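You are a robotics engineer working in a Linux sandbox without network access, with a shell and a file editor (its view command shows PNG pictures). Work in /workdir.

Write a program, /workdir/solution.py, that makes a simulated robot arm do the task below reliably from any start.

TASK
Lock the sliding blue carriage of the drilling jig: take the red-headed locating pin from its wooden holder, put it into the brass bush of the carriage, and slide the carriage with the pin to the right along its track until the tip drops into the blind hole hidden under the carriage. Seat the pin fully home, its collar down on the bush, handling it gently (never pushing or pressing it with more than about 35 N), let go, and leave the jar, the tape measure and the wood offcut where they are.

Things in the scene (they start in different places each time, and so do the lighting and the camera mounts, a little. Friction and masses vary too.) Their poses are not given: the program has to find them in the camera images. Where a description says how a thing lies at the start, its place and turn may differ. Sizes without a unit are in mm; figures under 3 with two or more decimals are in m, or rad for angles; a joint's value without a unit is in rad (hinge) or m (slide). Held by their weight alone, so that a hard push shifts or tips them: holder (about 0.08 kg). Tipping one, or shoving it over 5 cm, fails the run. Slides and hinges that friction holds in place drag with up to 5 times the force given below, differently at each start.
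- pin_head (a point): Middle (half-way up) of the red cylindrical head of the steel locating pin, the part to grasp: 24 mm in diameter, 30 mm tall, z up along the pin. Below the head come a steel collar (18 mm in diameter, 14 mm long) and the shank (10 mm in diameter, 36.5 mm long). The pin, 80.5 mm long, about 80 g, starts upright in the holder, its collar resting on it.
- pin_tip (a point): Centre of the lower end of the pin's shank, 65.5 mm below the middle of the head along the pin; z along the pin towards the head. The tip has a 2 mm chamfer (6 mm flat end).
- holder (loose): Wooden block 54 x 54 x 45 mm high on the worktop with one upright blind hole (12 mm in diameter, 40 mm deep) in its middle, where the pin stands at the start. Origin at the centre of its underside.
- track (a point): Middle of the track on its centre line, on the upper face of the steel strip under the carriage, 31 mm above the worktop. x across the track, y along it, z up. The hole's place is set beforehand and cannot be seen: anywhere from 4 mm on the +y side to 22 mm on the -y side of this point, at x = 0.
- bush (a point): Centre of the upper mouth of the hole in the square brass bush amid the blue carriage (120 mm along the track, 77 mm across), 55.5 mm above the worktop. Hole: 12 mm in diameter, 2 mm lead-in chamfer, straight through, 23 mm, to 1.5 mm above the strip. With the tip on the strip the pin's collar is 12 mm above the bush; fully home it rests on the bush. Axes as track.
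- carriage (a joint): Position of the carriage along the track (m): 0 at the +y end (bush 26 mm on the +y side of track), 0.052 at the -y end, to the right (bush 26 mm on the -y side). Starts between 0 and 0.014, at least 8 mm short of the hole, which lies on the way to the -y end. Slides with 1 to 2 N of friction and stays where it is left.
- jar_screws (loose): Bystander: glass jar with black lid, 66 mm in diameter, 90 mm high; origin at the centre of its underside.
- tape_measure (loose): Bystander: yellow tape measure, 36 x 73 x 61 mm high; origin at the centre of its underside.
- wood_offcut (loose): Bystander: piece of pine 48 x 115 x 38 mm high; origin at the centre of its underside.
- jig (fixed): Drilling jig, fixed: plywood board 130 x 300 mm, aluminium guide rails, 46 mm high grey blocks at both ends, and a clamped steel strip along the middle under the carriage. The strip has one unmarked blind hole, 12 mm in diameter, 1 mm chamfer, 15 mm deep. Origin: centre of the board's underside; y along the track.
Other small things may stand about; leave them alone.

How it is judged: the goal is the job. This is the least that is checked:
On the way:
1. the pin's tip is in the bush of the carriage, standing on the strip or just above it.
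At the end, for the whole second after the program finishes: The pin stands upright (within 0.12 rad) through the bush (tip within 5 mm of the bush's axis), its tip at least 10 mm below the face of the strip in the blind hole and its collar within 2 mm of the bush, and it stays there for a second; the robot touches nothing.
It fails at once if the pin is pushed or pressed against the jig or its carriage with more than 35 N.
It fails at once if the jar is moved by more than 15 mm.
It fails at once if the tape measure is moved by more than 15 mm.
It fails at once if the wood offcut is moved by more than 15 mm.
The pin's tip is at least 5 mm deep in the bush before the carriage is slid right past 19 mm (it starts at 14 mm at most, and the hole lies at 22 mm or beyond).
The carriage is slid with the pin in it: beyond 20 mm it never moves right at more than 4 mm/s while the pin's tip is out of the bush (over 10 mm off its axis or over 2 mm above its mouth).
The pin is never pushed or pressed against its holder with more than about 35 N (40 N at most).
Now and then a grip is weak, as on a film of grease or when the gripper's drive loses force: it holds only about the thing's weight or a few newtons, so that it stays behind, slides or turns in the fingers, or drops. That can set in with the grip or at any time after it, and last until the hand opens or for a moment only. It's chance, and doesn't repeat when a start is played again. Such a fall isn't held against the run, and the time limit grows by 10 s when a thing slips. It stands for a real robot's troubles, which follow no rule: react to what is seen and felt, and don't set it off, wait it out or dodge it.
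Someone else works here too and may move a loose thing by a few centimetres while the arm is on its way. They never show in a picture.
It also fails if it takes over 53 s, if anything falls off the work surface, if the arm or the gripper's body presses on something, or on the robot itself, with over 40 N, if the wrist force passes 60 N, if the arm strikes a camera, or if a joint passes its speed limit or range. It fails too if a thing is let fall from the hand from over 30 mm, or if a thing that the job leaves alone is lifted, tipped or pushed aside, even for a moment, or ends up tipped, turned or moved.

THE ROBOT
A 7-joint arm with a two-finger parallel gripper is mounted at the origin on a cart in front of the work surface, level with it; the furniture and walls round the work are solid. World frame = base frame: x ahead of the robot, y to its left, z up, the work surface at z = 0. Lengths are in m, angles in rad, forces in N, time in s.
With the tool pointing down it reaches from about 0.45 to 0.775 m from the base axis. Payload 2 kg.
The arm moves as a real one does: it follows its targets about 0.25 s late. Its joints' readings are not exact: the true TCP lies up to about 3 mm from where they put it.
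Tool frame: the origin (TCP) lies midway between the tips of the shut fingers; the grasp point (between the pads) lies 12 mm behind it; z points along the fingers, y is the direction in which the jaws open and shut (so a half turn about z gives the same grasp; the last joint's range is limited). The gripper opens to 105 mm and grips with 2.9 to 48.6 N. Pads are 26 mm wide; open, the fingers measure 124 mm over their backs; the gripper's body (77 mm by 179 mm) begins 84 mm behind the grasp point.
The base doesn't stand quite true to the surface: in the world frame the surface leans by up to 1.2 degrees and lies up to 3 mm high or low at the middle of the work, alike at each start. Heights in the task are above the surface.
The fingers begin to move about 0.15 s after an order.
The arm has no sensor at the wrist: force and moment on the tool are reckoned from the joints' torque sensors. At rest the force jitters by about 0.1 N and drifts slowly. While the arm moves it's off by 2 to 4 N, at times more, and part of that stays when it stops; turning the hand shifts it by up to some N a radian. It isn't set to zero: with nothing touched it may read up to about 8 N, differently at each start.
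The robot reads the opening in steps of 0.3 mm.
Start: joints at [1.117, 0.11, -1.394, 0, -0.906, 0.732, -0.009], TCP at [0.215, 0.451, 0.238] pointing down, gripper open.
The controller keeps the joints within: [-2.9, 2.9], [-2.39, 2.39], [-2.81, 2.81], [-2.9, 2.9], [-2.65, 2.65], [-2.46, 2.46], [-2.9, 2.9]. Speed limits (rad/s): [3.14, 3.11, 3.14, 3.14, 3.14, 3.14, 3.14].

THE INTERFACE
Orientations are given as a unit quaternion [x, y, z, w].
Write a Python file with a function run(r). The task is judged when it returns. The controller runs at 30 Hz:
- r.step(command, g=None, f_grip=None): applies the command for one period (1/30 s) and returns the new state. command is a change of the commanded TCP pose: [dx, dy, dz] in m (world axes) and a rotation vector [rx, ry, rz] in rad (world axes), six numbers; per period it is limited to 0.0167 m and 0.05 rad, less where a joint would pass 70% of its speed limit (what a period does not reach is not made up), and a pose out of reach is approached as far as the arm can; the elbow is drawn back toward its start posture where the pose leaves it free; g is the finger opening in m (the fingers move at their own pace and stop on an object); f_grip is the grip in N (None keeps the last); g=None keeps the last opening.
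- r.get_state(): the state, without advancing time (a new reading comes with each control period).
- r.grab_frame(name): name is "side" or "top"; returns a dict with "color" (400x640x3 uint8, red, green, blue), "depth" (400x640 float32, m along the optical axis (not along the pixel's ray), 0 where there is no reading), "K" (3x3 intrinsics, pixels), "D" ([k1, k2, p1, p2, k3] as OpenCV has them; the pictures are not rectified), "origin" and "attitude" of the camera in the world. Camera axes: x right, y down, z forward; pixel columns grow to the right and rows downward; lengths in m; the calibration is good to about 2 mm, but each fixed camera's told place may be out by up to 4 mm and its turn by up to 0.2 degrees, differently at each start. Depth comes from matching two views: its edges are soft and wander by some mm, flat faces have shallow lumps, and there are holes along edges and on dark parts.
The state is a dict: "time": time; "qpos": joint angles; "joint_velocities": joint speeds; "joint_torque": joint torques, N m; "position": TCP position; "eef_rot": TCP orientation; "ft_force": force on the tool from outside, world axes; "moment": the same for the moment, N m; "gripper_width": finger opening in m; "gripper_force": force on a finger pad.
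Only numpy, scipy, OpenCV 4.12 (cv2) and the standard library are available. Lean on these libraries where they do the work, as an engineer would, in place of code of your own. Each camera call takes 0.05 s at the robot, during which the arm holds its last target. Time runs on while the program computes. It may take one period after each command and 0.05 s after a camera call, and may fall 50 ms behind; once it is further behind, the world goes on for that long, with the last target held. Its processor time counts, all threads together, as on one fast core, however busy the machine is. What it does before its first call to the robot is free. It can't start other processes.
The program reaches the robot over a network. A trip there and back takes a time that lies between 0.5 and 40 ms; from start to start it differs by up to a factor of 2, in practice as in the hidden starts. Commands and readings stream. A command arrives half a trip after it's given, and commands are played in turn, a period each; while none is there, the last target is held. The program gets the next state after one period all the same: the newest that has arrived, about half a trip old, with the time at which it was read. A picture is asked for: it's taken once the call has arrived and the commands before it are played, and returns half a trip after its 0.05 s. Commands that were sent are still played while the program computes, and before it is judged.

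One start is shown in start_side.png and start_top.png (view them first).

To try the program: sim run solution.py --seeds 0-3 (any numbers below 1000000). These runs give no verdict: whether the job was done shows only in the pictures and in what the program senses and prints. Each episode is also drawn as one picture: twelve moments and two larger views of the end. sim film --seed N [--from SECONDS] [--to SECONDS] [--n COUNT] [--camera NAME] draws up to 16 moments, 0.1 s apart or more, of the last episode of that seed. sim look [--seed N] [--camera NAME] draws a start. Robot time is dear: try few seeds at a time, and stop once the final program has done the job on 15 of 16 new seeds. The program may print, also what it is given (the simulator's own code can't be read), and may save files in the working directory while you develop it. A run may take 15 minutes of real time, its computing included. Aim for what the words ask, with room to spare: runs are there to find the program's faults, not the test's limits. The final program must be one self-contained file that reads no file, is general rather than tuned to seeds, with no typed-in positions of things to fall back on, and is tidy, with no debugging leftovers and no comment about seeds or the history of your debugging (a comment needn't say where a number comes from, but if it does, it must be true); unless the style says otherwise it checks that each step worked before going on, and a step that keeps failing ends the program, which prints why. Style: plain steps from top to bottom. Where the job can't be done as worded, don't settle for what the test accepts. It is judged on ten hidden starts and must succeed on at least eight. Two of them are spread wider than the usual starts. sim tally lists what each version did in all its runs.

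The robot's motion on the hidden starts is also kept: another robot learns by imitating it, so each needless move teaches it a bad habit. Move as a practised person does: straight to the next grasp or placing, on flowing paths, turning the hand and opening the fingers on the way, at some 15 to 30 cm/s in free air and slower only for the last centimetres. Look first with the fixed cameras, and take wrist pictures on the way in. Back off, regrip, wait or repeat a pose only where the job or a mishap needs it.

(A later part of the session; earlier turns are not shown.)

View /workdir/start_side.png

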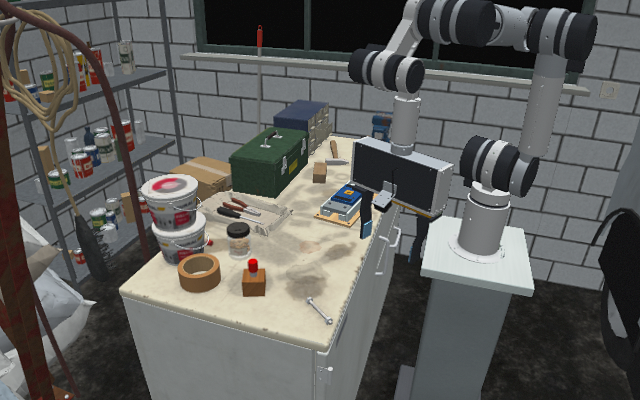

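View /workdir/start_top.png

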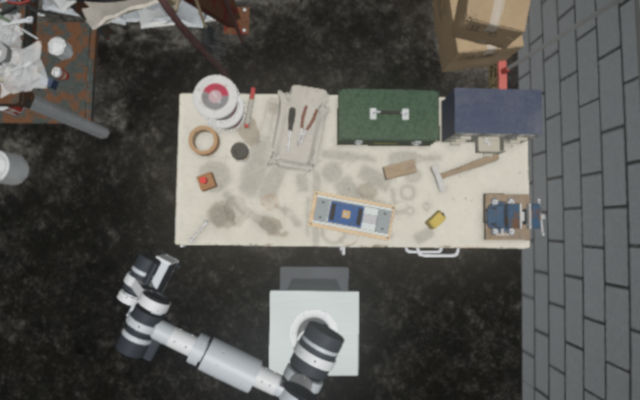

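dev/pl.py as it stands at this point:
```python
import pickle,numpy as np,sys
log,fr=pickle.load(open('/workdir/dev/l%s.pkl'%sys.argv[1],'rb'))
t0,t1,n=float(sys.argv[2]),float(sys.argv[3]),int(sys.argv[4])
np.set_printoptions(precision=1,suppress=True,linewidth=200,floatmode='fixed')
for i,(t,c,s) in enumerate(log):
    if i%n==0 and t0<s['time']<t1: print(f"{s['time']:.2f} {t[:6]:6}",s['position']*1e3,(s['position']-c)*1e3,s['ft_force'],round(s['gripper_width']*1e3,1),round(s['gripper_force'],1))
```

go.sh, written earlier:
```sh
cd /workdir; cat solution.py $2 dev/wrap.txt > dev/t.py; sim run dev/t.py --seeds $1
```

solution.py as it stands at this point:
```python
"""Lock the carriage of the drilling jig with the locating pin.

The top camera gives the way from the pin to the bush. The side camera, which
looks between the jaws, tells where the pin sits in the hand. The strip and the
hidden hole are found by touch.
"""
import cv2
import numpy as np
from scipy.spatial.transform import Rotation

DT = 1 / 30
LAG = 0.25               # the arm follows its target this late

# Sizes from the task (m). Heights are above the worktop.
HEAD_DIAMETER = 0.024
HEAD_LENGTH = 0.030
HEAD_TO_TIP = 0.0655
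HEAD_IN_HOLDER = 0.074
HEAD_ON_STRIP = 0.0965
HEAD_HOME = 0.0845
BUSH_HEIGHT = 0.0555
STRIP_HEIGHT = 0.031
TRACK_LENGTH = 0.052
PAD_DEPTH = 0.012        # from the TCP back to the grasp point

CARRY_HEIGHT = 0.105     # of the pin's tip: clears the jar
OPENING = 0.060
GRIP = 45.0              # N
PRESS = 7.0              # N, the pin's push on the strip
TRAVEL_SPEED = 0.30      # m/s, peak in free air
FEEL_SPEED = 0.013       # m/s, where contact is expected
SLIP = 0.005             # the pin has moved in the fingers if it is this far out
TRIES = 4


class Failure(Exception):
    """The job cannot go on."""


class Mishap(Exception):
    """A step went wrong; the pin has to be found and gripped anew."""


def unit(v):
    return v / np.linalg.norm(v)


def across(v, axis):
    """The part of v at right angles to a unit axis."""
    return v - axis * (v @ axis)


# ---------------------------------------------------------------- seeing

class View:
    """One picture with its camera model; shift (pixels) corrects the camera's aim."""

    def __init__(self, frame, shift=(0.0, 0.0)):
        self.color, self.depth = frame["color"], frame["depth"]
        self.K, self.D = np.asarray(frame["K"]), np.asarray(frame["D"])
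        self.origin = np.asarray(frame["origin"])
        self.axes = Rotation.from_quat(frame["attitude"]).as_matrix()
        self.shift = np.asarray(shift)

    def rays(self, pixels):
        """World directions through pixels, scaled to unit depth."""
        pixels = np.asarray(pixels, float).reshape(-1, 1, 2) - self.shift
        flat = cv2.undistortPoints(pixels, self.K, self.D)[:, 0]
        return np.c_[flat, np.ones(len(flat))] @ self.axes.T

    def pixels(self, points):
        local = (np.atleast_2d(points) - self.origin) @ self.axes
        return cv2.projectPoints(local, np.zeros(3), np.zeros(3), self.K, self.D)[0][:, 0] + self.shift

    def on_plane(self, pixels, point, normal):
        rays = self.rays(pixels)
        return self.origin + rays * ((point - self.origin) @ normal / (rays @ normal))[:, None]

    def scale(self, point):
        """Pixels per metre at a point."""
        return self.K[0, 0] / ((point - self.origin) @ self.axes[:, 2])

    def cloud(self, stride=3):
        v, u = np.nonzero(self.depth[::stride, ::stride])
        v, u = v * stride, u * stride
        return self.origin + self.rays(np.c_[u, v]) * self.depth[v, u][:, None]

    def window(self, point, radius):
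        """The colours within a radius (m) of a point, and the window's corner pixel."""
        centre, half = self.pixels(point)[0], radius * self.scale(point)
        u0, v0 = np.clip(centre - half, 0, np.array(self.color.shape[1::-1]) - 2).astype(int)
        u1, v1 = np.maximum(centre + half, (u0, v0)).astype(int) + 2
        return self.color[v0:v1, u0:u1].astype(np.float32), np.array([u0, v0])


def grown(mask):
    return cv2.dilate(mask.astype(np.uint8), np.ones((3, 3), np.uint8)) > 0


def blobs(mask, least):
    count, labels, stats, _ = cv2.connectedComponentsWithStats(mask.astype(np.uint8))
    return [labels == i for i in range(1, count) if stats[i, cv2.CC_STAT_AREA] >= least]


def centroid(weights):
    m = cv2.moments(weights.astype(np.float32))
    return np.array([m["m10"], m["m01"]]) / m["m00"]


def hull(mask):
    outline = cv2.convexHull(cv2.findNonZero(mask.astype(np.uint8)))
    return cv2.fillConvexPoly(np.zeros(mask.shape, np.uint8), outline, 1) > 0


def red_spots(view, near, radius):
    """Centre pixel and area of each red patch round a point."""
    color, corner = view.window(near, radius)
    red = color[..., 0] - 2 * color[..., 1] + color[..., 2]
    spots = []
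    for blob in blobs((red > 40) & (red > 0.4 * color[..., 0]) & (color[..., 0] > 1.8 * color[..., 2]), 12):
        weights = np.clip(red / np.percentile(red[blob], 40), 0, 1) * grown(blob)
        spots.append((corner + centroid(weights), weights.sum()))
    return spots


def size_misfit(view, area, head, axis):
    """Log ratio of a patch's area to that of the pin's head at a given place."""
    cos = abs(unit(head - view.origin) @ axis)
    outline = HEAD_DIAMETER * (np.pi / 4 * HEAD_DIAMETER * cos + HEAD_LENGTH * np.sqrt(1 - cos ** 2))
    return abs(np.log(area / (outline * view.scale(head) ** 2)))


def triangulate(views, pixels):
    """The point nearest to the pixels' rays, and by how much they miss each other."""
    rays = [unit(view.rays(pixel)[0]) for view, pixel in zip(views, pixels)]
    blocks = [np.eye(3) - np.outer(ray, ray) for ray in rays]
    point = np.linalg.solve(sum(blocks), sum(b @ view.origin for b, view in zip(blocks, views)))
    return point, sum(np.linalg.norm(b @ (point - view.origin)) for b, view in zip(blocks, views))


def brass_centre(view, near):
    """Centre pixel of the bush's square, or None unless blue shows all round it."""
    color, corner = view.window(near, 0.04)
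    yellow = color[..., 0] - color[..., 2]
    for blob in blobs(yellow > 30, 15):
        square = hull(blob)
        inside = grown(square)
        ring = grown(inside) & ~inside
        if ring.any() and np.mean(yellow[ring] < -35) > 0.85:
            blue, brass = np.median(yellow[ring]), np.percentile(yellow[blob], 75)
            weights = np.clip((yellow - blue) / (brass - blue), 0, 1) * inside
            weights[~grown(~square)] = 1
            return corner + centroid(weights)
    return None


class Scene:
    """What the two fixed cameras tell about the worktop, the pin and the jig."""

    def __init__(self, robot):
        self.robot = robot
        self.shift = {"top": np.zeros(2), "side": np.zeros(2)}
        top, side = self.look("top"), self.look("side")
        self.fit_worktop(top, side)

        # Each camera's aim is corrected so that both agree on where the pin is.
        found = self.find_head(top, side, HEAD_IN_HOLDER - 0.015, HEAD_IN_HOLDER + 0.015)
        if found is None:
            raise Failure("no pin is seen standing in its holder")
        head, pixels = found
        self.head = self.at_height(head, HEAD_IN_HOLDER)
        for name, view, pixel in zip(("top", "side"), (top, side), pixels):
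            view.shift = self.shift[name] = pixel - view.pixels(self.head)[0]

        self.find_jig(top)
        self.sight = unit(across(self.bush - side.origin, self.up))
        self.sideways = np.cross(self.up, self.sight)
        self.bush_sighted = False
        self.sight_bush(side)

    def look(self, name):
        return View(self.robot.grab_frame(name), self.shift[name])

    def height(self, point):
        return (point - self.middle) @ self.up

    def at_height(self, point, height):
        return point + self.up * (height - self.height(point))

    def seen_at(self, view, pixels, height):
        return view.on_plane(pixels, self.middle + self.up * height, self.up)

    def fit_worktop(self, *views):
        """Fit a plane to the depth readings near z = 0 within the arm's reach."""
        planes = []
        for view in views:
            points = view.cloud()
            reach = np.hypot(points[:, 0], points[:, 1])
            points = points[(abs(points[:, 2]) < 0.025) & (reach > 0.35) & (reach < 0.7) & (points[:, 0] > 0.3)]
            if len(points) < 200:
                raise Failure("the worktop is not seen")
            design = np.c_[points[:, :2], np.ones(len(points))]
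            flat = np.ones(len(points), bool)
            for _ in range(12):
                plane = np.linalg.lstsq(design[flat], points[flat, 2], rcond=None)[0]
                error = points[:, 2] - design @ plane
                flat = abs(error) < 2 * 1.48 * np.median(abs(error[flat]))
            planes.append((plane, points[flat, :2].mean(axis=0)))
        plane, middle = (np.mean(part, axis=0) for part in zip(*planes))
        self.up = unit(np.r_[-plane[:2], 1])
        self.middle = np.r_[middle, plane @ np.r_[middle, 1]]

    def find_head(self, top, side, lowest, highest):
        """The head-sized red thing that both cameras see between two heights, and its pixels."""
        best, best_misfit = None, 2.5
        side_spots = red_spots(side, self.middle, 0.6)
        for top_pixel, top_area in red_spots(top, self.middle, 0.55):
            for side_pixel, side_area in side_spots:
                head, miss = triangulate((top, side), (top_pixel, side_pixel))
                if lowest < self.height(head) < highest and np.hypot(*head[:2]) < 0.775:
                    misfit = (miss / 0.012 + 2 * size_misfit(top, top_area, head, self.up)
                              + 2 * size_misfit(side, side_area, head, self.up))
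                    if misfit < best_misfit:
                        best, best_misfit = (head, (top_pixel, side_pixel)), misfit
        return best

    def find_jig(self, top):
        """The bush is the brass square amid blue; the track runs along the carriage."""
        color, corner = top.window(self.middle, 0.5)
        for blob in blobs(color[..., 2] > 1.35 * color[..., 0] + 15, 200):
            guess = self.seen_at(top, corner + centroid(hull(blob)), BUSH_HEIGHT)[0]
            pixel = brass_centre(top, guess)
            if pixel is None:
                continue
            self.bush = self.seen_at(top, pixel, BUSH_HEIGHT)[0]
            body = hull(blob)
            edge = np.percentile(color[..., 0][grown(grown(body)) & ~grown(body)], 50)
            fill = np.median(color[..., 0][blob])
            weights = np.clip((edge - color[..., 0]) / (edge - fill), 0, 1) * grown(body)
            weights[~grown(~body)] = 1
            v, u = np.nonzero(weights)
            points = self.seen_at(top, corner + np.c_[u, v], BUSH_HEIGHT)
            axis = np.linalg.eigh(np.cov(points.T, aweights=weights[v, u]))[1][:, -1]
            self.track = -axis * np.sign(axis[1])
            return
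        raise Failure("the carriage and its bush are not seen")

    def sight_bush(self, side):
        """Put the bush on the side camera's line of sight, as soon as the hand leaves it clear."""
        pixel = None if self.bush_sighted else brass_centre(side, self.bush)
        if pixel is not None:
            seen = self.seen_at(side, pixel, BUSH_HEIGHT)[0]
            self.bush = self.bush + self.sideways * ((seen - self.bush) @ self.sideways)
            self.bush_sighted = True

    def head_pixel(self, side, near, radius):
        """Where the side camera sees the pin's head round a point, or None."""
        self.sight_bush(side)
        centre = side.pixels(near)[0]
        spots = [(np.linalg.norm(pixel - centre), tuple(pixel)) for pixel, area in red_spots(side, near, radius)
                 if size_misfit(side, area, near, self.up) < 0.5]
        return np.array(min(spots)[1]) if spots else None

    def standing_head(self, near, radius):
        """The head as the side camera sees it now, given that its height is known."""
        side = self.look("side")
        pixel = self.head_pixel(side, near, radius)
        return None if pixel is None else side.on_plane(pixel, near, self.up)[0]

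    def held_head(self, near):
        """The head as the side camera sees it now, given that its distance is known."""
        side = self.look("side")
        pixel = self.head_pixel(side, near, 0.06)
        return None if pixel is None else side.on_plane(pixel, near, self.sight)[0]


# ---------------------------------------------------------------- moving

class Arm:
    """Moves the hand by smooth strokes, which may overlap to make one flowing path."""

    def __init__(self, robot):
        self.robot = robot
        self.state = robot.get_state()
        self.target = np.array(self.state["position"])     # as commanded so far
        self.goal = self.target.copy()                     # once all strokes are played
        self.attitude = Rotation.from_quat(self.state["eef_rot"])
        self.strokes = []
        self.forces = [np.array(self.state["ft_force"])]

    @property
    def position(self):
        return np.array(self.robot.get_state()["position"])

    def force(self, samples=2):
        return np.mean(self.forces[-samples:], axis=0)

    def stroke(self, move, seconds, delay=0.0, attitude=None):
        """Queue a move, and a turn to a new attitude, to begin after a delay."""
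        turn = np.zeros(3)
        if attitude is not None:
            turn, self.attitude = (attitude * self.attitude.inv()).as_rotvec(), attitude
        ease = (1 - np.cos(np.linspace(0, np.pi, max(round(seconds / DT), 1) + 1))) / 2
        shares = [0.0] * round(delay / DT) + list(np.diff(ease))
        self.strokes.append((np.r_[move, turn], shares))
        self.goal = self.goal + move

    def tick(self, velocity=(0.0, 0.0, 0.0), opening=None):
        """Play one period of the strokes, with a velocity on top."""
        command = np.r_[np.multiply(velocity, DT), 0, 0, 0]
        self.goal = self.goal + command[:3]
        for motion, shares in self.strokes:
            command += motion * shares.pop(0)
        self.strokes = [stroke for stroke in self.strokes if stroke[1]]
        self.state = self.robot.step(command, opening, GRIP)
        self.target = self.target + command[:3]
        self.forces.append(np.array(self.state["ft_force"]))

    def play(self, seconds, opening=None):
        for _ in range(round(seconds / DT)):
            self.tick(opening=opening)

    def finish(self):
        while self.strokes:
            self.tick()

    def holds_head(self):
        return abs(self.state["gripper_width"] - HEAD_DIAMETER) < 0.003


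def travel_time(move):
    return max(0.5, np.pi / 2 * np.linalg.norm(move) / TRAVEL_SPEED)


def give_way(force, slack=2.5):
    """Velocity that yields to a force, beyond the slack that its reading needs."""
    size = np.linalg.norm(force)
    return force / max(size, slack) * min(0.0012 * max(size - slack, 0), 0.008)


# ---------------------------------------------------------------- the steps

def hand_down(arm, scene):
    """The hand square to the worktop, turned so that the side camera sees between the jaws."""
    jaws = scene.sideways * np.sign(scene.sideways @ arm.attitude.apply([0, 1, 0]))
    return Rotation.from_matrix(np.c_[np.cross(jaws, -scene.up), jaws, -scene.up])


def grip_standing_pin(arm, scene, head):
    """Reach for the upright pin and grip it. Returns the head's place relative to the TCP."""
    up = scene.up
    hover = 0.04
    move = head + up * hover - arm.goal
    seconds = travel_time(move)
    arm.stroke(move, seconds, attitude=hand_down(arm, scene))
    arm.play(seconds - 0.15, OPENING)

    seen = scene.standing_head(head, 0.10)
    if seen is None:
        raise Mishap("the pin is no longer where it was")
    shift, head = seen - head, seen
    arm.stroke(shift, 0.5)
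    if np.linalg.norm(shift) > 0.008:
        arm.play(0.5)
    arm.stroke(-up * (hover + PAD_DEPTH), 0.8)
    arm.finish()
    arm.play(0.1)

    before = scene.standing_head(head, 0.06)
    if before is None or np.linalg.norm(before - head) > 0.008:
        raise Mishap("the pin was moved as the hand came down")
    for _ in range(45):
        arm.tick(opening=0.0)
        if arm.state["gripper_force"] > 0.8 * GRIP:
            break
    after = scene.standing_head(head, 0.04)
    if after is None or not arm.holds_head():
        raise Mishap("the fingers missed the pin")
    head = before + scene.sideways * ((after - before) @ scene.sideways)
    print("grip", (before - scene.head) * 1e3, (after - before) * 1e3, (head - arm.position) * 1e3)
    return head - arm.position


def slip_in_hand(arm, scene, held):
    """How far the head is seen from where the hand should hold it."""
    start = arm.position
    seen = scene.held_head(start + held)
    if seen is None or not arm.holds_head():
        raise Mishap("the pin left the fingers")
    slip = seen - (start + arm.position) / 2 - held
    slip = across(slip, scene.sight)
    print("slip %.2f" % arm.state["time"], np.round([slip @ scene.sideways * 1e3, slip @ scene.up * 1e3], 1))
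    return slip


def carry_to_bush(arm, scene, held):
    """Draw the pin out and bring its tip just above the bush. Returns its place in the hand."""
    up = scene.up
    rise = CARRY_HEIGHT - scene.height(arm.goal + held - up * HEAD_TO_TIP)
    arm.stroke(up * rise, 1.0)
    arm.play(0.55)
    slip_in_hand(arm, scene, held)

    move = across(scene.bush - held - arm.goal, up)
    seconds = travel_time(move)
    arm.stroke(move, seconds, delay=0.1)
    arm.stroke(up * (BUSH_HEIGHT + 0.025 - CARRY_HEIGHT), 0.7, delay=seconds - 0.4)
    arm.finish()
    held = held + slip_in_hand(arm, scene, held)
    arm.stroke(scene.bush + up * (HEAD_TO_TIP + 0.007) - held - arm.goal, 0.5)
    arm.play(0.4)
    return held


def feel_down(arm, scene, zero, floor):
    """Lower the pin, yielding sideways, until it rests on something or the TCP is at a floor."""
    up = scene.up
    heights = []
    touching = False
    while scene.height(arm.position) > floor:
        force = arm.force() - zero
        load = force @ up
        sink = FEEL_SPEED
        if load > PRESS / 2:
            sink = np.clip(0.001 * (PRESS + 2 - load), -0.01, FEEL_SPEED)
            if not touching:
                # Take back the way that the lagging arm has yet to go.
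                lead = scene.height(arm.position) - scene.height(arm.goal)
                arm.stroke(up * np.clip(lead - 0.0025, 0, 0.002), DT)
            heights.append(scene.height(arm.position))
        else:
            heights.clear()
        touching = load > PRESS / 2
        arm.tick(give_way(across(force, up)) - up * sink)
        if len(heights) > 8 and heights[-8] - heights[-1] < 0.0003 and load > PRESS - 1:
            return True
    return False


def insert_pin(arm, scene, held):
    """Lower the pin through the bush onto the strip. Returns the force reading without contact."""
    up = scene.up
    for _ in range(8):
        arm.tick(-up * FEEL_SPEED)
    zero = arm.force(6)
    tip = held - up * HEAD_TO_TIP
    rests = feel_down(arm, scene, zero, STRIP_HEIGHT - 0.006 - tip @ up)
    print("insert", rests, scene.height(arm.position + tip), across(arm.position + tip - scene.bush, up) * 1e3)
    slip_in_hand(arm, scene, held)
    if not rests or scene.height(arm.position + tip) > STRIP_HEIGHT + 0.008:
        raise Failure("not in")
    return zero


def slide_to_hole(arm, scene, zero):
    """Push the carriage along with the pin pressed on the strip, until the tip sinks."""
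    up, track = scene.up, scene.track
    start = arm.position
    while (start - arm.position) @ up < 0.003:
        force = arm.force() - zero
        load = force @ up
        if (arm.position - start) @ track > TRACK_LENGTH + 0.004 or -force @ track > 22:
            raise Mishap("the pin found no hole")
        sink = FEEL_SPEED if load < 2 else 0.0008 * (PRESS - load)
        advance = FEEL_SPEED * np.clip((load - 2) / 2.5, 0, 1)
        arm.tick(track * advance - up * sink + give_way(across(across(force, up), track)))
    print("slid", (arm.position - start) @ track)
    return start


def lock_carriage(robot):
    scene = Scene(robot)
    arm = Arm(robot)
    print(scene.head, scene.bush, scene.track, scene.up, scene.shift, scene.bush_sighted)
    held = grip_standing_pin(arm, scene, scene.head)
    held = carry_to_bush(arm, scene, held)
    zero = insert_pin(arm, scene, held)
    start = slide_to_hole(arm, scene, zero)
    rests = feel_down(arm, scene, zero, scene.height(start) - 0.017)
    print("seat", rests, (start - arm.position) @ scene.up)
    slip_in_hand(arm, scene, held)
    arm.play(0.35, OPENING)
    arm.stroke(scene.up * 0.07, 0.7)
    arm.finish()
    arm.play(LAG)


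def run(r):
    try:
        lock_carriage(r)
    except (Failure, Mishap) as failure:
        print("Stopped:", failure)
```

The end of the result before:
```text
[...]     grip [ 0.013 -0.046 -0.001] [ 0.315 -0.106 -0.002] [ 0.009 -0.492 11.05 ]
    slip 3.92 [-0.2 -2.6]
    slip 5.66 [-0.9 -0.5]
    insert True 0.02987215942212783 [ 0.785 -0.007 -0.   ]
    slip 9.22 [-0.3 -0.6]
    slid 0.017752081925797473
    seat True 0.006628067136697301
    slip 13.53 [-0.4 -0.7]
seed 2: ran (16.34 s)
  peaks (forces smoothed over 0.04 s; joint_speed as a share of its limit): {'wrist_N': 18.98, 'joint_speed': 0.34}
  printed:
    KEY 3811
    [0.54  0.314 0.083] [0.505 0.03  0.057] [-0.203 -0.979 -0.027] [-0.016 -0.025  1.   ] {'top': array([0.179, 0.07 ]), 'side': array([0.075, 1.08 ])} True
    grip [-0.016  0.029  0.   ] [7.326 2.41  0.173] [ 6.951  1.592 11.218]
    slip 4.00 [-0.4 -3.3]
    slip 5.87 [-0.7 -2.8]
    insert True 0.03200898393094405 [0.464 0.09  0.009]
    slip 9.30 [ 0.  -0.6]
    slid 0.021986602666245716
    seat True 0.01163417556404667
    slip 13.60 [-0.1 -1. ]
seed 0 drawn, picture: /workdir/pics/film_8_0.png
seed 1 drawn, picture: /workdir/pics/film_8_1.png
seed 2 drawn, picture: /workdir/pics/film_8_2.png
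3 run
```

```bash
cd /workdir; python3 dev/pl.py 2255 5.8 18 3;  python3 dev/pl.py 3468 8.5 18 3
```

View /workdir/pics/film_8_1.png

```text
5.83 carry_ [532.2  45.2 166.1] [ 8.3 51.3  8.2] [-4.6  0.6 -3.8] 23.1 44.9
5.92 carry_ [529.0  23.3 164.6] [ 6.9 41.6 11.8] [-4.2  0.2 -3.9] 23.1 44.9
6.03 carry_ [526.2   4.9 161.6] [ 5.1 30.6 14.5] [-5.5  1.8 -3.5] 23.1 44.9
6.12 carry_ [523.5  -9.3 157.1] [ 2.7 18.8 14.9] [-4.3  0.1 -4.1] 23.1 44.9
6.22 carry_ [520.7 -18.5 151.8] [-0.0  9.5 13.1] [-4.5 -1.4 -4.2] 23.1 44.9
6.33 carry_ [520.3 -23.5 147.9] [-0.5  4.5 10.3] [-4.8  1.6 -3.2] 23.1 44.9
6.49 carry_ [520.9 -26.3 143.0] [0.0 1.7 7.3] [-4.8  0.8 -2.5] 23.1 44.9
6.59 carry_ [520.9 -26.9 140.4] [-0.2  0.9  9.5] [-4.9  1.1 -2.9] 23.1 44.9
6.69 carry_ [521.2 -27.2 137.5] [-0.2  0.4 12.7] [-4.3  2.0 -3.3] 23.1 44.9
6.79 carry_ [521.4 -27.3 133.4] [-0.2  0.1 13.4] [-6.0  1.0 -3.3] 23.1 44.9
6.89 insert [521.4 -27.3 128.3] [-0.2  0.0 11.4] [-5.0  1.7 -2.3] 23.1 44.9
6.99 insert [521.4 -27.3 123.4] [-0.3  0.0  7.8] [-5.3  0.9 -3.9] 23.1 44.9
7.09 feel_d [521.4 -27.3 119.9] [-0.2 -0.0  5.6] [-5.7  1.3 -3.5] 23.1 44.9
7.19 feel_d [521.6 -27.3 117.7] [-0.1 -0.1  4.7] [-4.5  1.7 -3.1] 23.1 44.9
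7.29 feel_d [521.8 -27.3 116.0] [ 0.1 -0.1  4.4] [-4.2  1.0 -3.9] 23.1 44.9
7.39 feel_d [521.8 -27.3 114.6] [ 0.1 -0.2  4.2] [-4.0  0.3 -3.6] 23.1 44.9
7.49 feel_d [521.8 -27.3 113.1] [ 0.2 -0.2  4.1] [-3.5  0.3 -3.6] 23.1 44.9
7.59 feel_d [521.8 -27.3 111.8] [ 0.2 -0.2  4.0] [-3.1  1.2 -3.9] 23.1 44.9
7.69 feel_d [521.8 -27.3 110.4] [ 0.1 -0.2  4.0] [-2.7  1.7 -3.7] 23.1 44.9
7.79 feel_d [521.8 -27.3 109.1] [ 0.1 -0.2  3.9] [-2.8  2.2 -4.3] 23.1 44.9
7.89 feel_d [521.8 -27.3 107.8] [ 0.1 -0.3  4.0] [-2.9  1.4 -3.3] 23.1 44.9
7.99 feel_d [521.9 -27.3 106.5] [ 0.2 -0.3  4.0] [-3.6  0.6 -3.4] 23.1 44.9
8.09 feel_d [521.9 -27.3 105.2] [ 0.2 -0.4  3.9] [-3.2  1.9 -2.8] 23.1 44.9
8.19 feel_d [521.9 -27.3 103.9] [ 0.2 -0.4  3.9] [-3.4  1.0 -2.8] 23.1 44.9
8.29 feel_d [521.9 -27.3 102.6] [ 0.2 -0.4  3.9] [-4.7  0.5 -2.0] 23.1 44.9
8.39 feel_d [521.9 -27.3 101.3] [ 0.1 -0.4  3.9] [-5.2  0.3 -1.9] 23.1 44.9
8.49 feel_d [521.9 -27.3 100.0] [ 0.2 -0.4  4.0] [-4.1  0.4 -2.2] 23.1 44.9
8.59 feel_d [521.9 -27.3  98.7] [ 0.2 -0.5  3.9] [-4.4  0.9 -2.9] 23.1 44.9
8.69 feel_d [521.9 -27.3  97.4] [ 0.2 -0.5  4.0] [-4.8  0.7 -2.6] 23.1 44.9
8.79 feel_d [521.9 -27.3  96.1] [ 0.2 -0.5  4.0] [-4.1  0.8 -2.9] 23.1 44.9
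8.89 feel_d [521.9 -27.3  94.8] [ 0.2 -0.5  4.0] [-4.5  1.6 -2.7] 23.1 44.9
8.99 feel_d [521.9 -27.3  93.5] [ 0.2 -0.6  4.0] [-4.7  0.4 -2.1] 23.1 44.9
9.09 feel_d [521.9 -27.3  92.2] [ 0.2 -0.6  4.0] [-5.7 -0.1 -2.6] 23.1 44.9
9.19 feel_d [521.8 -26.8  90.9] [ 0.0 -0.2  3.9] [-5.0 -0.7 -2.2] 23.1 44.9
9.29 feel_d [521.7 -26.5  89.5] [0.0 0.1 3.9] [-4.4 -0.0 -2.1] 23.1 44.9
9.39 feel_d [521.8 -26.4  88.2] [0.0 0.2 3.9] [-4.5  1.0 -2.9] 23.1 44.9
9.49 feel_d [521.9 -26.5  87.8] [0.2 0.2 2.6] [-6.4 -0.5  6.5] 23.1 45.0
9.59 feel_d [522.0 -26.5  87.7] [0.3 0.2 2.3] [-7.4 -0.7 10.4] 23.1 45.0
9.69 feel_d [522.0 -26.5  87.7] [0.2 0.2 1.8] [-7.4 -0.6 10.3] 23.1 45.0
9.86 slide_ [522.0 -26.5  87.7] [0.4 0.6 1.3] [-7.8 -0.9 10.2] 23.1 45.0
9.96 slide_ [522.0 -26.5  87.7] [0.7 1.9 0.8] [-7.4 -1.2 10.4] 23.1 45.0
10.06 slide_ [522.0 -26.5  87.7] [1.0 3.2 0.3] [-7.3 -0.7 10.4] 23.1 45.0
10.16 slide_ [522.0 -26.5  87.7] [ 1.3  4.4 -0.2] [-7.1 -0.5 10.6] 23.1 45.0
10.26 slide_ [522.0 -26.5  87.7] [ 1.6  5.7 -0.7] [-7.3 -0.9 10.4] 23.1 45.0
10.36 slide_ [522.0 -26.5  87.7] [ 2.0  7.0 -1.2] [-7.1 -1.3 10.8] 23.1 45.0
10.46 slide_ [522.0 -27.0  87.7] [ 2.3  7.7 -1.7] [-5.8  1.9  9.1] 23.1 44.9
10.56 slide_ [522.1 -27.5  87.7] [ 2.6  8.5 -2.2] [-5.4  3.4  8.5] 23.1 44.9
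10.66 slide_ [522.1 -28.2  87.7] [ 3.0  9.0 -2.5] [-3.3  4.1  7.6] 23.1 44.9
10.76 slide_ [522.0 -28.8  87.8] [ 3.3  9.8 -2.7] [-4.3  5.5  2.1] 23.1 44.9
10.86 slide_ [521.6 -30.4  87.8] [ 3.1  9.4 -2.5] [-3.9  5.9 -0.5] 23.1 44.9
10.96 slide_ [520.9 -33.0  87.9] [ 2.5  7.1 -1.4] [-2.4  5.1 -7.0] 23.1 44.9
11.06 slide_ [520.4 -35.6  88.7] [2.0 4.4 0.7] [-2.2  3.8 -6.6] 23.1 44.9
11.16 slide_ [519.9 -37.2  89.1] [1.5 2.8 2.4] [-3.3  3.8 -7.9] 23.1 44.9
11.26 slide_ [519.6 -38.0  89.0] [1.2 2.0 3.5] [-2.9  2.9 -4.5] 23.1 44.9
11.36 slide_ [519.5 -38.3  88.8] [1.1 1.6 4.7] [-3.3  3.3 -2.0] 23.1 44.9
11.46 slide_ [519.2 -38.9  88.1] [0.8 1.0 5.3] [-1.8  3.1 -1.7] 23.1 44.9
11.56 slide_ [519.0 -39.3  87.5] [0.7 0.9 5.6] [-2.4  3.8  5.9] 23.1 44.9
11.66 slide_ [519.1 -39.3  87.4] [1.1 2.1 5.4] [-3.3  3.8  9.9] 23.1 44.9
11.76 slide_ [519.2 -39.5  87.4] [1.5 3.1 4.8] [-3.6  4.2 13.5] 23.1 44.9
11.86 slide_ [519.2 -40.2  87.3] [1.8 3.7 4.0] [-2.5  6.6 14.1] 23.1 44.9
11.96 slide_ [519.2 -41.0  87.3] [2.1 4.2 3.2] [-1.0  8.0 14.0] 23.1 44.9
12.06 slide_ [519.1 -42.1  87.3] [2.3 4.4 2.4] [-2.2  8.0 13.8] 23.1 44.9
12.16 slide_ [518.9 -43.3  87.2] [2.4 4.5 1.5] [-2.9  8.4 14.2] 23.1 44.9
12.26 slide_ [518.7 -44.6  87.2] [2.5 4.5 0.8] [-4.7  8.7 11.2] 23.1 44.9
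12.36 slide_ [518.3 -45.9  87.2] [2.5 4.5 0.3] [-4.9  8.5  8.5] 23.1 44.9
12.46 slide_ [517.9 -47.3  87.3] [2.4 4.3 0.0] [-5.0  7.5  4.6] 23.1 44.9
12.56 slide_ [517.5 -48.6  87.3] [ 2.3  4.3 -0.0] [-3.4  7.1  2.3] 23.1 44.9
12.66 slide_ [517.1 -50.0  87.3] [2.2 4.1 0.1] [-2.3  6.4  0.5] 23.1 44.9
12.76 slide_ [516.7 -51.3  87.2] [2.0 3.4 0.4] [-2.4  6.5 -0.4] 23.1 44.9
12.86 slide_ [516.2 -52.7  87.1] [1.5 2.3 1.0] [-1.1  4.6 -2.3] 23.1 44.9
12.96 slide_ [515.8 -53.7  87.1] [1.1 1.2 2.2] [-0.7  3.6 -1.6] 23.1 44.9
13.06 slide_ [515.5 -54.6  86.9] [0.7 0.4 3.1] [-0.2  3.4  0.0] 23.1 44.9
13.16 slide_ [515.3 -54.8  86.7] [0.4 1.0 3.2] [0.7 3.3 0.3] 23.1 44.9
13.26 slide_ [515.1 -54.9  86.5] [0.1 1.8 3.2] [1.0 2.7 0.4] 23.1 44.9
13.36 slide_ [514.9 -55.4  86.4] [-0.2  2.3  3.4] [-0.0  2.7  0.9] 23.1 44.9
13.46 slide_ [514.8 -56.2  86.4] [-0.3  2.8  3.6] [-1.5  3.6  0.7] 23.1 44.9
13.56 slide_ [514.6 -57.1  86.3] [-0.2  3.0  3.8] [-1.7  3.8  0.5] 23.1 44.9
13.66 slide_ [514.5 -58.1  86.2] [-0.1  3.0  4.0] [-1.6  3.8  0.3] 23.1 44.9
13.76 slide_ [514.6 -58.9  85.9] [0.2 3.3 3.9] [-0.4  6.6  3.5] 23.1 44.9
13.86 slide_ [514.6 -59.6  85.9] [0.5 3.8 3.9] [-0.6  8.8  4.9] 23.1 44.9
13.96 slide_ [514.6 -60.4  85.9] [0.8 4.3 3.8] [-1.7 11.5  5.2] 23.1 44.9
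14.06 slide_ [514.5 -61.4  85.9] [1.0 4.6 3.7] [-1.3 12.6  5.3] 23.1 45.0
14.16 slide_ [514.4 -62.5  85.9] [1.2 4.7 3.7] [-0.2 12.9  4.7] 23.1 45.1
14.26 slide_ [514.4 -63.8  85.8] [1.5 4.6 3.5] [-0.4 11.7  7.1] 23.1 45.1
14.36 slide_ [514.4 -65.2  85.7] [1.8 4.6 3.2] [ 0.4 11.3  6.3] 23.1 45.2
14.46 slide_ [514.4 -66.4  85.7] [2.1 4.6 3.0] [ 1.6 10.5  5.3] 23.1 45.2
14.56 slide_ [514.4 -67.6  85.6] [2.2 4.8 2.8] [ 1.3 11.5  4.3] 23.4 45.2
14.66 slide_ [514.3 -68.9  85.6] [2.2 4.7 2.8] [-0.6  6.9  9.3] 23.1 45.0
14.76 slide_ [513.7 -72.3  85.8] [1.9 2.7 2.2] [-5.7  1.5 24.8] 23.1 44.8
14.86 slide_ [513.6 -73.7  85.8] [2.1 2.6 0.5] [-3.1  6.0 21.6] 23.1 44.9
14.96 slide_ [513.5 -74.5  85.7] [ 2.3  3.1 -0.9] [-1.5  9.1 18.1] 23.1 45.0
15.06 slide_ [513.2 -75.5  85.7] [ 2.3  3.4 -2.0] [-1.7  8.8 17.3] 23.1 45.0
15.16 slide_ [512.7 -76.7  85.8] [ 2.2  3.4 -2.9] [-2.3  7.1 10.8] 23.1 45.0
15.26 slide_ [512.6 -77.5  85.9] [ 2.4  3.9 -3.4] [ 1.1 13.8  3.7] 23.4 45.0
15.36 slide_ [512.6 -77.7  85.9] [ 2.6  4.9 -3.2] [ 2.5 15.0 -2.5] 23.4 45.1
15.46 slide_ [512.6 -78.2  85.9] [ 2.4  4.4 -2.2] [ 3.7 16.5 -6.0] 23.4 45.1
15.56 slide_ [512.6 -78.5  85.9] [ 2.1  4.2 -0.9] [ 4.3 17.6 -8.1] 23.4 45.2
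15.66 slide_ [512.5 -78.8  85.9] [1.8 4.0 0.3] [  6.2  17.8 -10.3] 23.4 45.2
15.76 slide_ [512.6 -78.9  85.9] [1.3 3.9 1.6] [  7.2  19.2 -10.4] 23.4 45.2
15.86 slide_ [512.6 -79.0  85.9] [0.7 4.0 2.9] [  6.7  19.3 -10.8] 23.4 45.2
15.96 slide_ [512.6 -79.0  85.9] [0.2 4.1 4.2] [ 6.7 19.4 -8.0] 23.4 45.2
16.06 slide_ [512.7 -79.2  85.6] [-0.2  4.1  5.0] [ 5.2 17.2  5.7] 23.4 45.2
16.16 slide_ [513.0 -79.6  85.4] [0.0 5.1 4.4] [ 2.4 16.5 17.4] 23.4 45.1
16.26 slide_ [513.2 -80.1  85.2] [0.4 5.9 3.2] [ 1.7 16.9 20.0] 23.4 45.1
16.36 slide_ [513.4 -80.7  85.1] [0.9 6.6 1.8] [ 1.3 19.1 18.4] 23.4 45.1
16.46 slide_ [513.4 -81.1  85.0] [1.3 7.5 0.7] [ 2.5 21.6 14.1] 23.4 45.1
8.59 feel_d [432.7 -32.1  90.8] [ 0.1 -0.5  3.9] [ 1.5  1.1 -0.4] 23.1 45.0
8.69 feel_d [432.7 -32.1  89.5] [ 0.1 -0.5  3.9] [ 1.0  0.9 -0.6] 23.1 45.0
8.79 feel_d [432.8 -31.8  88.2] [ 0.1 -0.2  3.9] [ 1.5  2.2 -0.7] 23.1 45.0
8.89 feel_d [432.8 -31.5  87.0] [0.2 0.0 4.0] [1.1 1.3 0.2] 23.1 45.0
8.99 feel_d [433.0 -31.5  86.4] [0.3 0.1 2.6] [-0.9  1.1 11.4] 23.1 45.0
9.09 feel_d [433.0 -31.5  86.4] [0.4 0.1 2.1] [-1.4  0.5 13.8] 23.1 45.0
9.19 feel_d [433.0 -31.5  86.4] [0.4 0.1 1.5] [-1.5  0.4 13.9] 23.1 45.0
9.36 slide_ [433.0 -31.5  86.3] [0.2 0.9 0.8] [-1.6  0.4 13.8] 23.1 45.0
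9.46 slide_ [433.0 -31.5  86.4] [-0.1  2.2  0.2] [-1.4  0.4 13.6] 23.1 45.0
9.56 slide_ [433.0 -31.5  86.3] [-0.4  3.5 -0.4] [-1.2  0.5 14.1] 23.1 45.0
9.66 slide_ [433.1 -31.5  86.4] [-0.6  4.8 -1.1] [-1.1  0.6 14.3] 23.1 45.0
9.76 slide_ [433.0 -31.5  86.4] [-0.9  6.0 -1.8] [-1.2  0.9 14.5] 23.1 45.0
9.86 slide_ [433.0 -31.8  86.4] [-1.2  7.0 -2.4] [-1.0  1.6 13.2] 23.1 45.0
9.96 slide_ [433.3 -32.3  86.5] [-1.3  7.7 -2.8] [0.4 1.5 5.0] 23.1 45.0
10.06 slide_ [433.3 -33.0  86.5] [-1.5  8.4 -2.7] [0.8 3.9 3.4] 23.1 45.0
10.16 slide_ [433.1 -34.0  86.6] [-2.0  8.1 -2.3] [ 1.9  6.1 -1.8] 23.1 45.0
10.26 slide_ [433.4 -35.8  86.8] [-1.7  6.3 -0.9] [ 2.4  6.4 -3.9] 23.1 45.0
10.36 slide_ [433.6 -36.8  86.7] [-1.5  5.2  0.3] [ 2.8  6.4 -1.4] 23.1 45.0
10.46 slide_ [433.6 -37.3  86.5] [-1.6  4.8  1.1] [2.9 6.8 3.5] 23.1 45.0
10.56 slide_ [433.7 -37.4  86.3] [-1.9  5.7  1.1] [1.6 7.1 9.9] 23.1 45.0
10.66 slide_ [433.9 -37.7  86.2] [-2.0  6.8  0.6] [ 0.6  7.3 14.5] 23.1 45.0
10.76 slide_ [434.0 -38.3  86.2] [-2.1  7.4 -0.2] [-0.0  8.0 15.4] 23.1 45.0
10.86 slide_ [434.3 -39.2  86.2] [-2.2  7.8 -0.9] [ 0.7  8.9 14.9] 23.1 45.0
10.96 slide_ [434.5 -40.4  86.2] [-2.2  7.9 -1.6] [ 0.4  8.4 10.9] 23.1 45.0
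11.06 slide_ [434.7 -41.6  86.2] [-2.3  8.0 -1.8] [2.2 8.7 5.9] 23.1 45.0
11.16 slide_ [435.0 -42.8  86.2] [-2.5  8.0 -1.7] [2.9 7.8 1.8] 23.1 45.0
11.26 slide_ [435.2 -44.1  86.2] [-2.4  7.1 -1.4] [2.3 6.5 0.2] 23.1 45.0
11.36 slide_ [435.5 -45.2  86.1] [-2.2  6.0 -0.2] [2.8 6.3 0.1] 23.1 45.0
11.46 slide_ [435.7 -46.0  86.0] [-2.1  5.3  0.3] [2.2 6.0 2.3] 23.1 45.0
11.56 slide_ [435.7 -46.3  85.4] [-2.3  5.7  0.1] [2.4 6.1 2.0] 23.1 45.0
11.66 slide_ [435.8 -46.6  85.0] [-2.4  6.0 -0.1] [2.4 5.7 1.9] 23.1 45.0
11.76 slide_ [435.9 -47.1  84.5] [-2.4  6.0 -0.2] [2.5 6.3 1.0] 23.1 45.0
11.86 slide_ [436.0 -47.6  84.1] [-2.4  5.7 -0.3] [2.0 5.2 1.5] 23.1 45.0
11.96 slide_ [436.1 -48.0  83.7] [-2.4  5.6 -0.3] [2.6 5.4 1.7] 23.1 45.0
12.06 slide_ [436.1 -48.4  83.4] [-2.5  5.7 -0.3] [2.5 5.2 2.2] 23.1 45.0
12.16 slide_ [436.2 -48.8  83.0] [-2.7  6.0 -0.3] [3.1 5.2 1.9] 23.1 45.0
12.26 feel_d [436.3 -49.2  82.7] [-2.7  5.7  0.3] [2.6 5.8 2.3] 23.1 45.0
12.36 feel_d [436.3 -49.6  82.3] [-2.8  5.0  0.4] [2.7 6.4 2.8] 23.1 45.0
12.46 feel_d [436.4 -49.7  81.7] [-2.9  4.6  0.3] [2.1 6.8 3.7] 23.1 45.0
12.56 feel_d [436.4 -49.7  81.3] [-2.9  4.3  0.3] [2.2 7.2 4.0] 23.1 45.0
12.66 feel_d [436.4 -49.7  80.9] [-3.0  3.8  0.3] [1.3 8.2 4.4] 23.1 45.0
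12.76 feel_d [436.5 -49.8  80.6] [-3.0  3.3  0.3] [0.5 8.4 4.6] 23.1 45.0
12.86 feel_d [436.5 -49.7  80.3] [-3.0  2.9  0.3] [0.7 8.4 4.3] 23.1 45.0
12.96 feel_d [436.6 -49.8  80.1] [-3.0  2.3  0.5] [1.1 8.3 4.2] 23.1 45.0
13.06 feel_d [436.6 -49.8  80.0] [-3.0  1.9  0.6] [0.2 7.8 4.3] 23.1 45.0
13.16 feel_d [436.7 -49.8  79.8] [-2.9  1.4  0.9] [-0.1  7.6  4.2] 23.1 45.0
13.26 feel_d [436.7 -49.8  79.7] [-2.8  1.0  1.1] [0.1 8.3 4.3] 23.1 45.0
13.36 feel_d [436.8 -49.8  79.5] [-2.8  0.5  1.2] [-0.2  8.0  4.4] 23.1 45.0
13.46 feel_d [436.8 -49.8  79.5] [-2.6  0.0  1.5] [-0.2  8.4  4.7] 23.1 45.0
13.62 lock_c [437.0 -49.4  79.2] [-2.5  0.1  1.4] [-0.6  5.5  1.4] 23.1 45.0
13.72 lock_c [437.1 -49.1  79.1] [-2.3  0.4  1.3] [-1.5  5.0  0.3] 23.1 45.0
13.82 lock_c [440.8 -49.5  79.1] [1.3 0.0 1.3] [ 3.4  1.8 -1.1] 29.0 0.0
13.93 lock_c [441.8 -49.2  79.2] [2.3 0.3 1.4] [ 1.1  2.3 -1.7] 45.0 0.0
14.03 lock_c [441.4 -48.8  78.9] [ 2.0  0.8 -2.3] [ 1.6  1.7 -1.2] 57.7 0.0
14.12 lock_c [441.2 -48.6  78.7] [  1.8   1.2 -12.2] [ 1.5  2.3 -0.5] 59.6 0.0
14.22 lock_c [440.1 -49.0  78.8] [  0.7   1.0 -26.2] [ 3.3  2.0 -0.6] 59.9 0.0
14.32 lock_c [436.2 -48.6  84.0] [ -3.2   1.7 -36.6] [ 1.1  1.1 -1.8] 60.1 0.0
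14.43 lock_c [438.0 -49.0  97.3] [ -1.4   1.6 -37.3] [ 3.0  1.5 -2.6] 60.1 0.0
14.53 lock_c [439.8 -49.3 112.7] [  0.4   1.5 -31.6] [ 1.7  1.7 -1.5] 60.1 0.0
14.62 lock_c [440.5 -49.5 126.7] [  1.1   1.4 -21.0] [ 2.2  2.0 -0.7] 60.1 0.0
14.72 lock_c [440.7 -49.6 137.3] [  1.3   1.3 -10.4] [2.9 0.6 0.0] 60.1 0.0
14.82 lock_c [440.5 -49.5 143.3] [ 1.1  1.3 -4.5] [ 2.5  1.6 -0.1] 60.1 0.0
```

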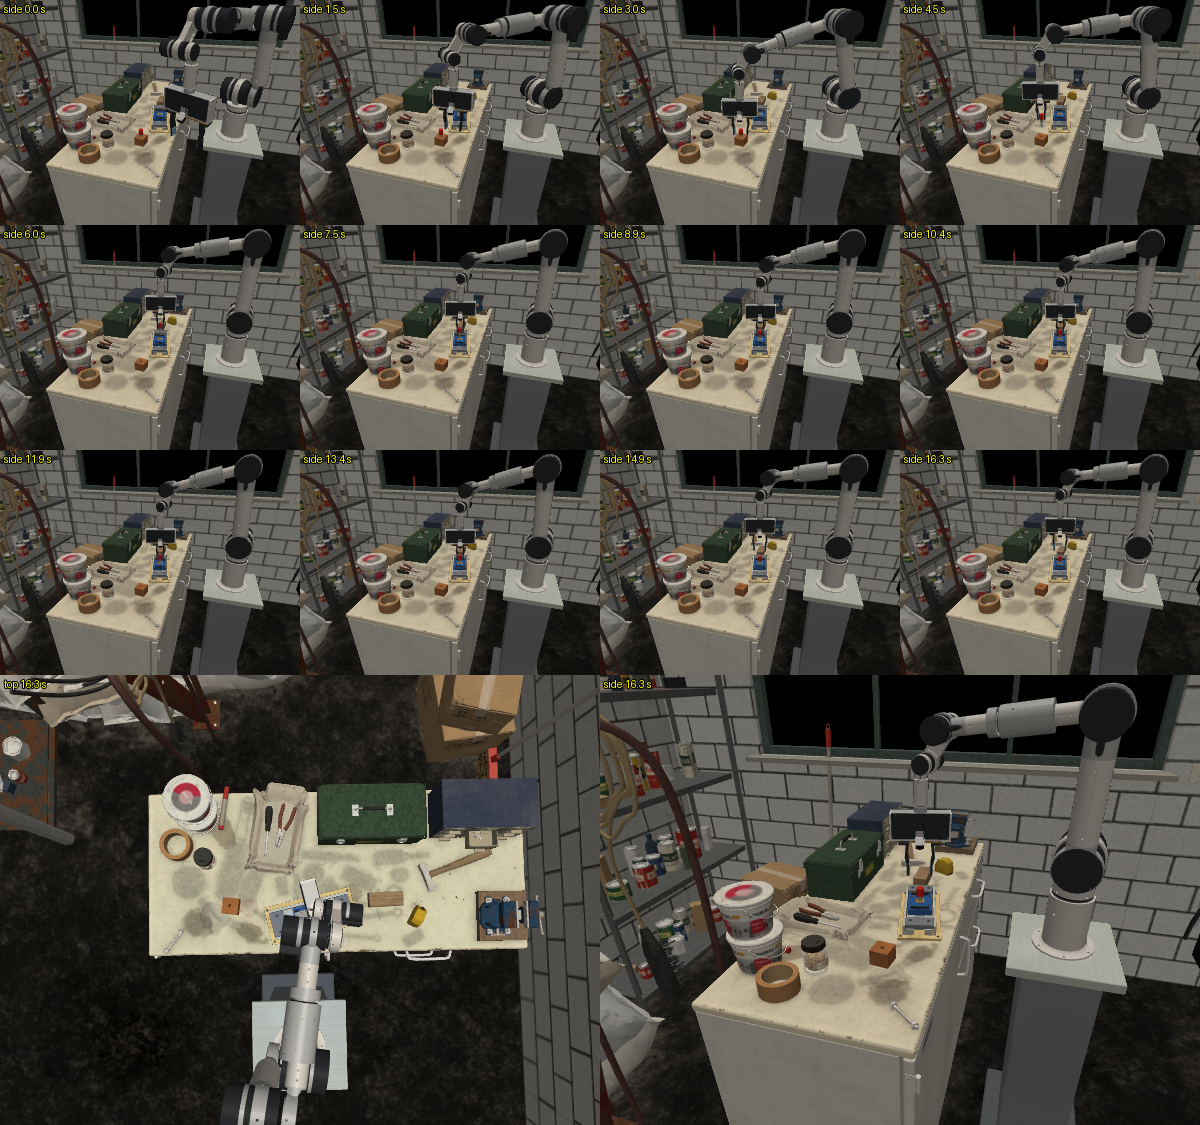

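```bash
cd /workdir; python3 - <<'E'
s=open('solution.py').read()
a=s.index("def feel_down"); b=s.index("def insert_pin")
s=s[:a]+'''def sink_speed(load, wanted):
    """Downward speed that builds up a load. The joints stick on reversing, so some excess is let be."""
    if load > wanted + 7:
        return -0.001 * (load - wanted - 7)
    return FEEL_SPEED * np.clip((wanted - load) / 7, 0, 1)


def feel_down(arm, scene, zero, floor, wanted):
    """Lower the pin, yielding sideways, until it rests under a load or the TCP is down at a floor."""
    up = scene.up
    heights, touched = [], False
    for _ in range(round(6 / DT)):
        height, force = scene.height(arm.position), arm.force() - zero
        load = force @ up
        if height < floor:
            break
        if load > 4 and not touched:
            touched = True
            arm.take_back(-up, keep=0.003)
        heights = heights + [height] if load > wanted - 4 else []
        if len(heights) > 6 and heights[-6] - height < 0.0003:
            return True
        arm.tick(give_way(across(force, up)) - up * sink_speed(load, wanted))
    return False


'''+s[b:]
a=s.index("def slide_to_hole"); b=s.index("def lock_carriage")
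s=s[:a]+'''def slide_and_seat(arm, scene, zero):
    """Push the carriage along with the pin pressed on the strip; where the tip sinks, press it home."""
    up, track = scene.up, scene.track
    start = arm.position
    strip = level = scene.height(start)
    for _ in range(round(12 / DT)):
        force = arm.force() - zero
        load = force @ up
        if (arm.position - start) @ track > TRACK_LENGTH + 0.006:
            break
        if scene.height(arm.position) < level - 0.0012 or -force @ track > 18:
            arm.take_back(track, keep=0.001)
            print("sinks %.2f" % arm.state["time"], (arm.position - start) @ track, force)
            rests = feel_down(arm, scene, zero, strip - 0.017, SEAT)
            level = scene.height(arm.position)
            print("seat", rests, strip - level, arm.force() - zero)
            if not rests or level < strip - 0.004:
                return
        advance = SLIDE_SPEED * np.clip((load - 4) / 3, 0, 1)
        arm.tick(track * advance - up * sink_speed(load, PRESS) + give_way(across(across(force, up), track)))
    raise Mishap("the pin found no hole")


'''+s[b:]
s=s.replace("STRIP_HEIGHT - 0.006 - tip @ up)","STRIP_HEIGHT - 0.006 - tip @ up, PRESS)")
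a=s.index("    start = slide_to_hole"); b=s.index("    slip_in_hand(arm, scene, held)\n    arm.play(0.35")
s=s[:a]+"    slide_and_seat(arm, scene, zero)\n"+s[b:]
s=s.replace("PRESS = 7.0              # N, the pin's push on the strip","PRESS = 11.0             # N, the pin's push on the strip\nSEAT = 15.0              # N, the push that sends it home")
s=s.replace("SLIP = 0.005 ","SLIDE_SPEED = 0.011\nSLIP = 0.005 ").replace("GRIP = 45.0","GRIP = 48.0")
s=s.replace("PAD_DEPTH = 0.012        # from the TCP back to the grasp point\n","").replace("OPENING = 0.060","PAD_DEPTH = 0.014        # the finger tips pass the middle of the head by this much\nOPENING = 0.060")
s=s.replace("min(0.0012 * max(size - slack, 0), 0.008)","min(0.002 * max(size - slack, 0), 0.012)")
s=s.replace('''    def tick(self''','''    def take_back(self, direction, keep):
        """Stop short: withdraw the way that the lagging arm has yet to go in a direction."""
        self.stroke(-direction * np.clip((self.goal - self.position) @ direction - keep, 0, 0.005), DT)

    def tick(self''')
open('solution.py','w').write(s)
E
sh dev/go.sh 0-3
```

```text
seed 0: ran (17.57 s)
  peaks (forces smoothed over 0.04 s; joint_speed as a share of its limit): {'wrist_N': 28.04, 'joint_speed': 0.33}
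  printed:
    KEY 2255
    [0.569 0.318 0.084] [ 0.525 -0.025  0.058] [-0.242 -0.97  -0.021] [-0.002 -0.021  1.   ] {'top': array([ 0.075, -0.499]), 'side': array([1.263, 2.298])} True
    grip [ 0.015 -0.014 -0.   ] [4.66  1.78  0.048] [ 4.384  0.919 13.045]
    slip 4.12 [-0.2 -2.9]
    slip 6.33 [-0.9  1.3]
    insert True 0.03192671581768545 [0.433 0.221 0.006]
    slip 9.69 [ 0.1 -0.7]
    sinks 13.29 0.029361752610602008 [2.625 2.235 2.603]
    seat True 0.012100972375126265 [-3.389 -3.044 25.629]
    slip 14.82 [ 0.1 -0.6]
seed 1: ran (15.79 s)
  peaks (forces smoothed over 0.04 s; joint_speed as a share of its limit): {'wrist_N': 39.71, 'joint_speed': 0.36}
  printed:
    KEY 3468
    [0.473 0.227 0.081] [ 0.431 -0.031  0.057] [ 0.223 -0.975 -0.019] [ 0.   -0.02  1.  ] {'top': array([-0.244, -0.098]), 'side': array([-0.035, -1.83 ])} True
    grip [ 0.013 -0.046 -0.001] [ 0.319 -0.173 -0.003] [-0.004 -0.535 13.04 ]
    slip 3.92 [-0.1 -2.6]
    slip 5.66 [-0.9 -0.5]
    insert True 0.02978476198668468 [ 1.049 -0.094 -0.002]
    slip 9.16 [-0.1 -0.5]
    sinks 11.59 0.015670021467581095 [2.343 4.636 3.473]
    seat True 0.012047128038263022 [-6.719  2.312 28.666]
    slip 13.06 [-0.4 -0.6]
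seed 2: ran (15.81 s)
  peaks (forces smoothed over 0.04 s; joint_speed as a share of its limit): {'wrist_N': 25.49, 'joint_speed': 0.34}
  printed:
    KEY 3811
    [0.54  0.314 0.083] [0.505 0.03  0.057] [-0.203 -0.979 -0.027] [-0.016 -0.025  1.   ] {'top': array([0.179, 0.07 ]), 'side': array([0.075, 1.08 ])} True
    grip [-0.016  0.029  0.   ] [7.302 2.336 0.171] [ 6.894  1.539 13.184]
    slip 4.00 [-0.3 -3.3]
    slip 5.87 [-0.6  0.1]
    insert True 0.032243440409234 [0.37  0.504 0.018]
    slip 9.20 [ 0.  -0.8]
    sinks 11.60 0.01811051398301882 [1.117 2.804 0.983]
    seat True 0.011911283516210208 [-4.244 -0.584 20.508]
    slip 13.07 [-0.1 -0.8]
seed 3: ran (16.71 s, 0.06 s of it while the program computed)
  peaks (forces smoothed over 0.04 s; joint_speed as a share of its limit): {'wrist_N': 30.33, 'joint_speed': 0.35}
  printed:
    KEY 9228
    [0.508 0.365 0.088] [ 0.458 -0.043  0.063] [ 0.049 -0.999 -0.015] [-0.007 -0.015  1.   ] {'top': array([0.188, 0.194]), 'side': array([-0.231,  0.594])} True
    grip [ 0.005 -0.001  0.   ] [1.625 0.908 0.025] [ 1.353 -0.082 13.013]
    slip 3.71 [ 0.1 -3. ]
    slip 6.24 [-2.5  3.1]
    insert True 0.031537683879499644 [0.517 0.407 0.01 ]
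    slip 9.64 [-0.4 -0.9]
    sinks 12.47 0.021602939928650675 [3.103 5.802 4.29 ]
    seat True 0.012284158937935122 [-4.106  2.424 25.225]
    slip 13.91 [-0.4 -0.9]
seed 0 drawn, picture: /workdir/pics/film_12_0.png
seed 1 drawn, picture: /workdir/pics/film_12_1.png
seed 2 drawn, picture: /workdir/pics/film_12_2.png
seed 3 drawn, picture: /workdir/pics/film_12_3.png
4 run
```

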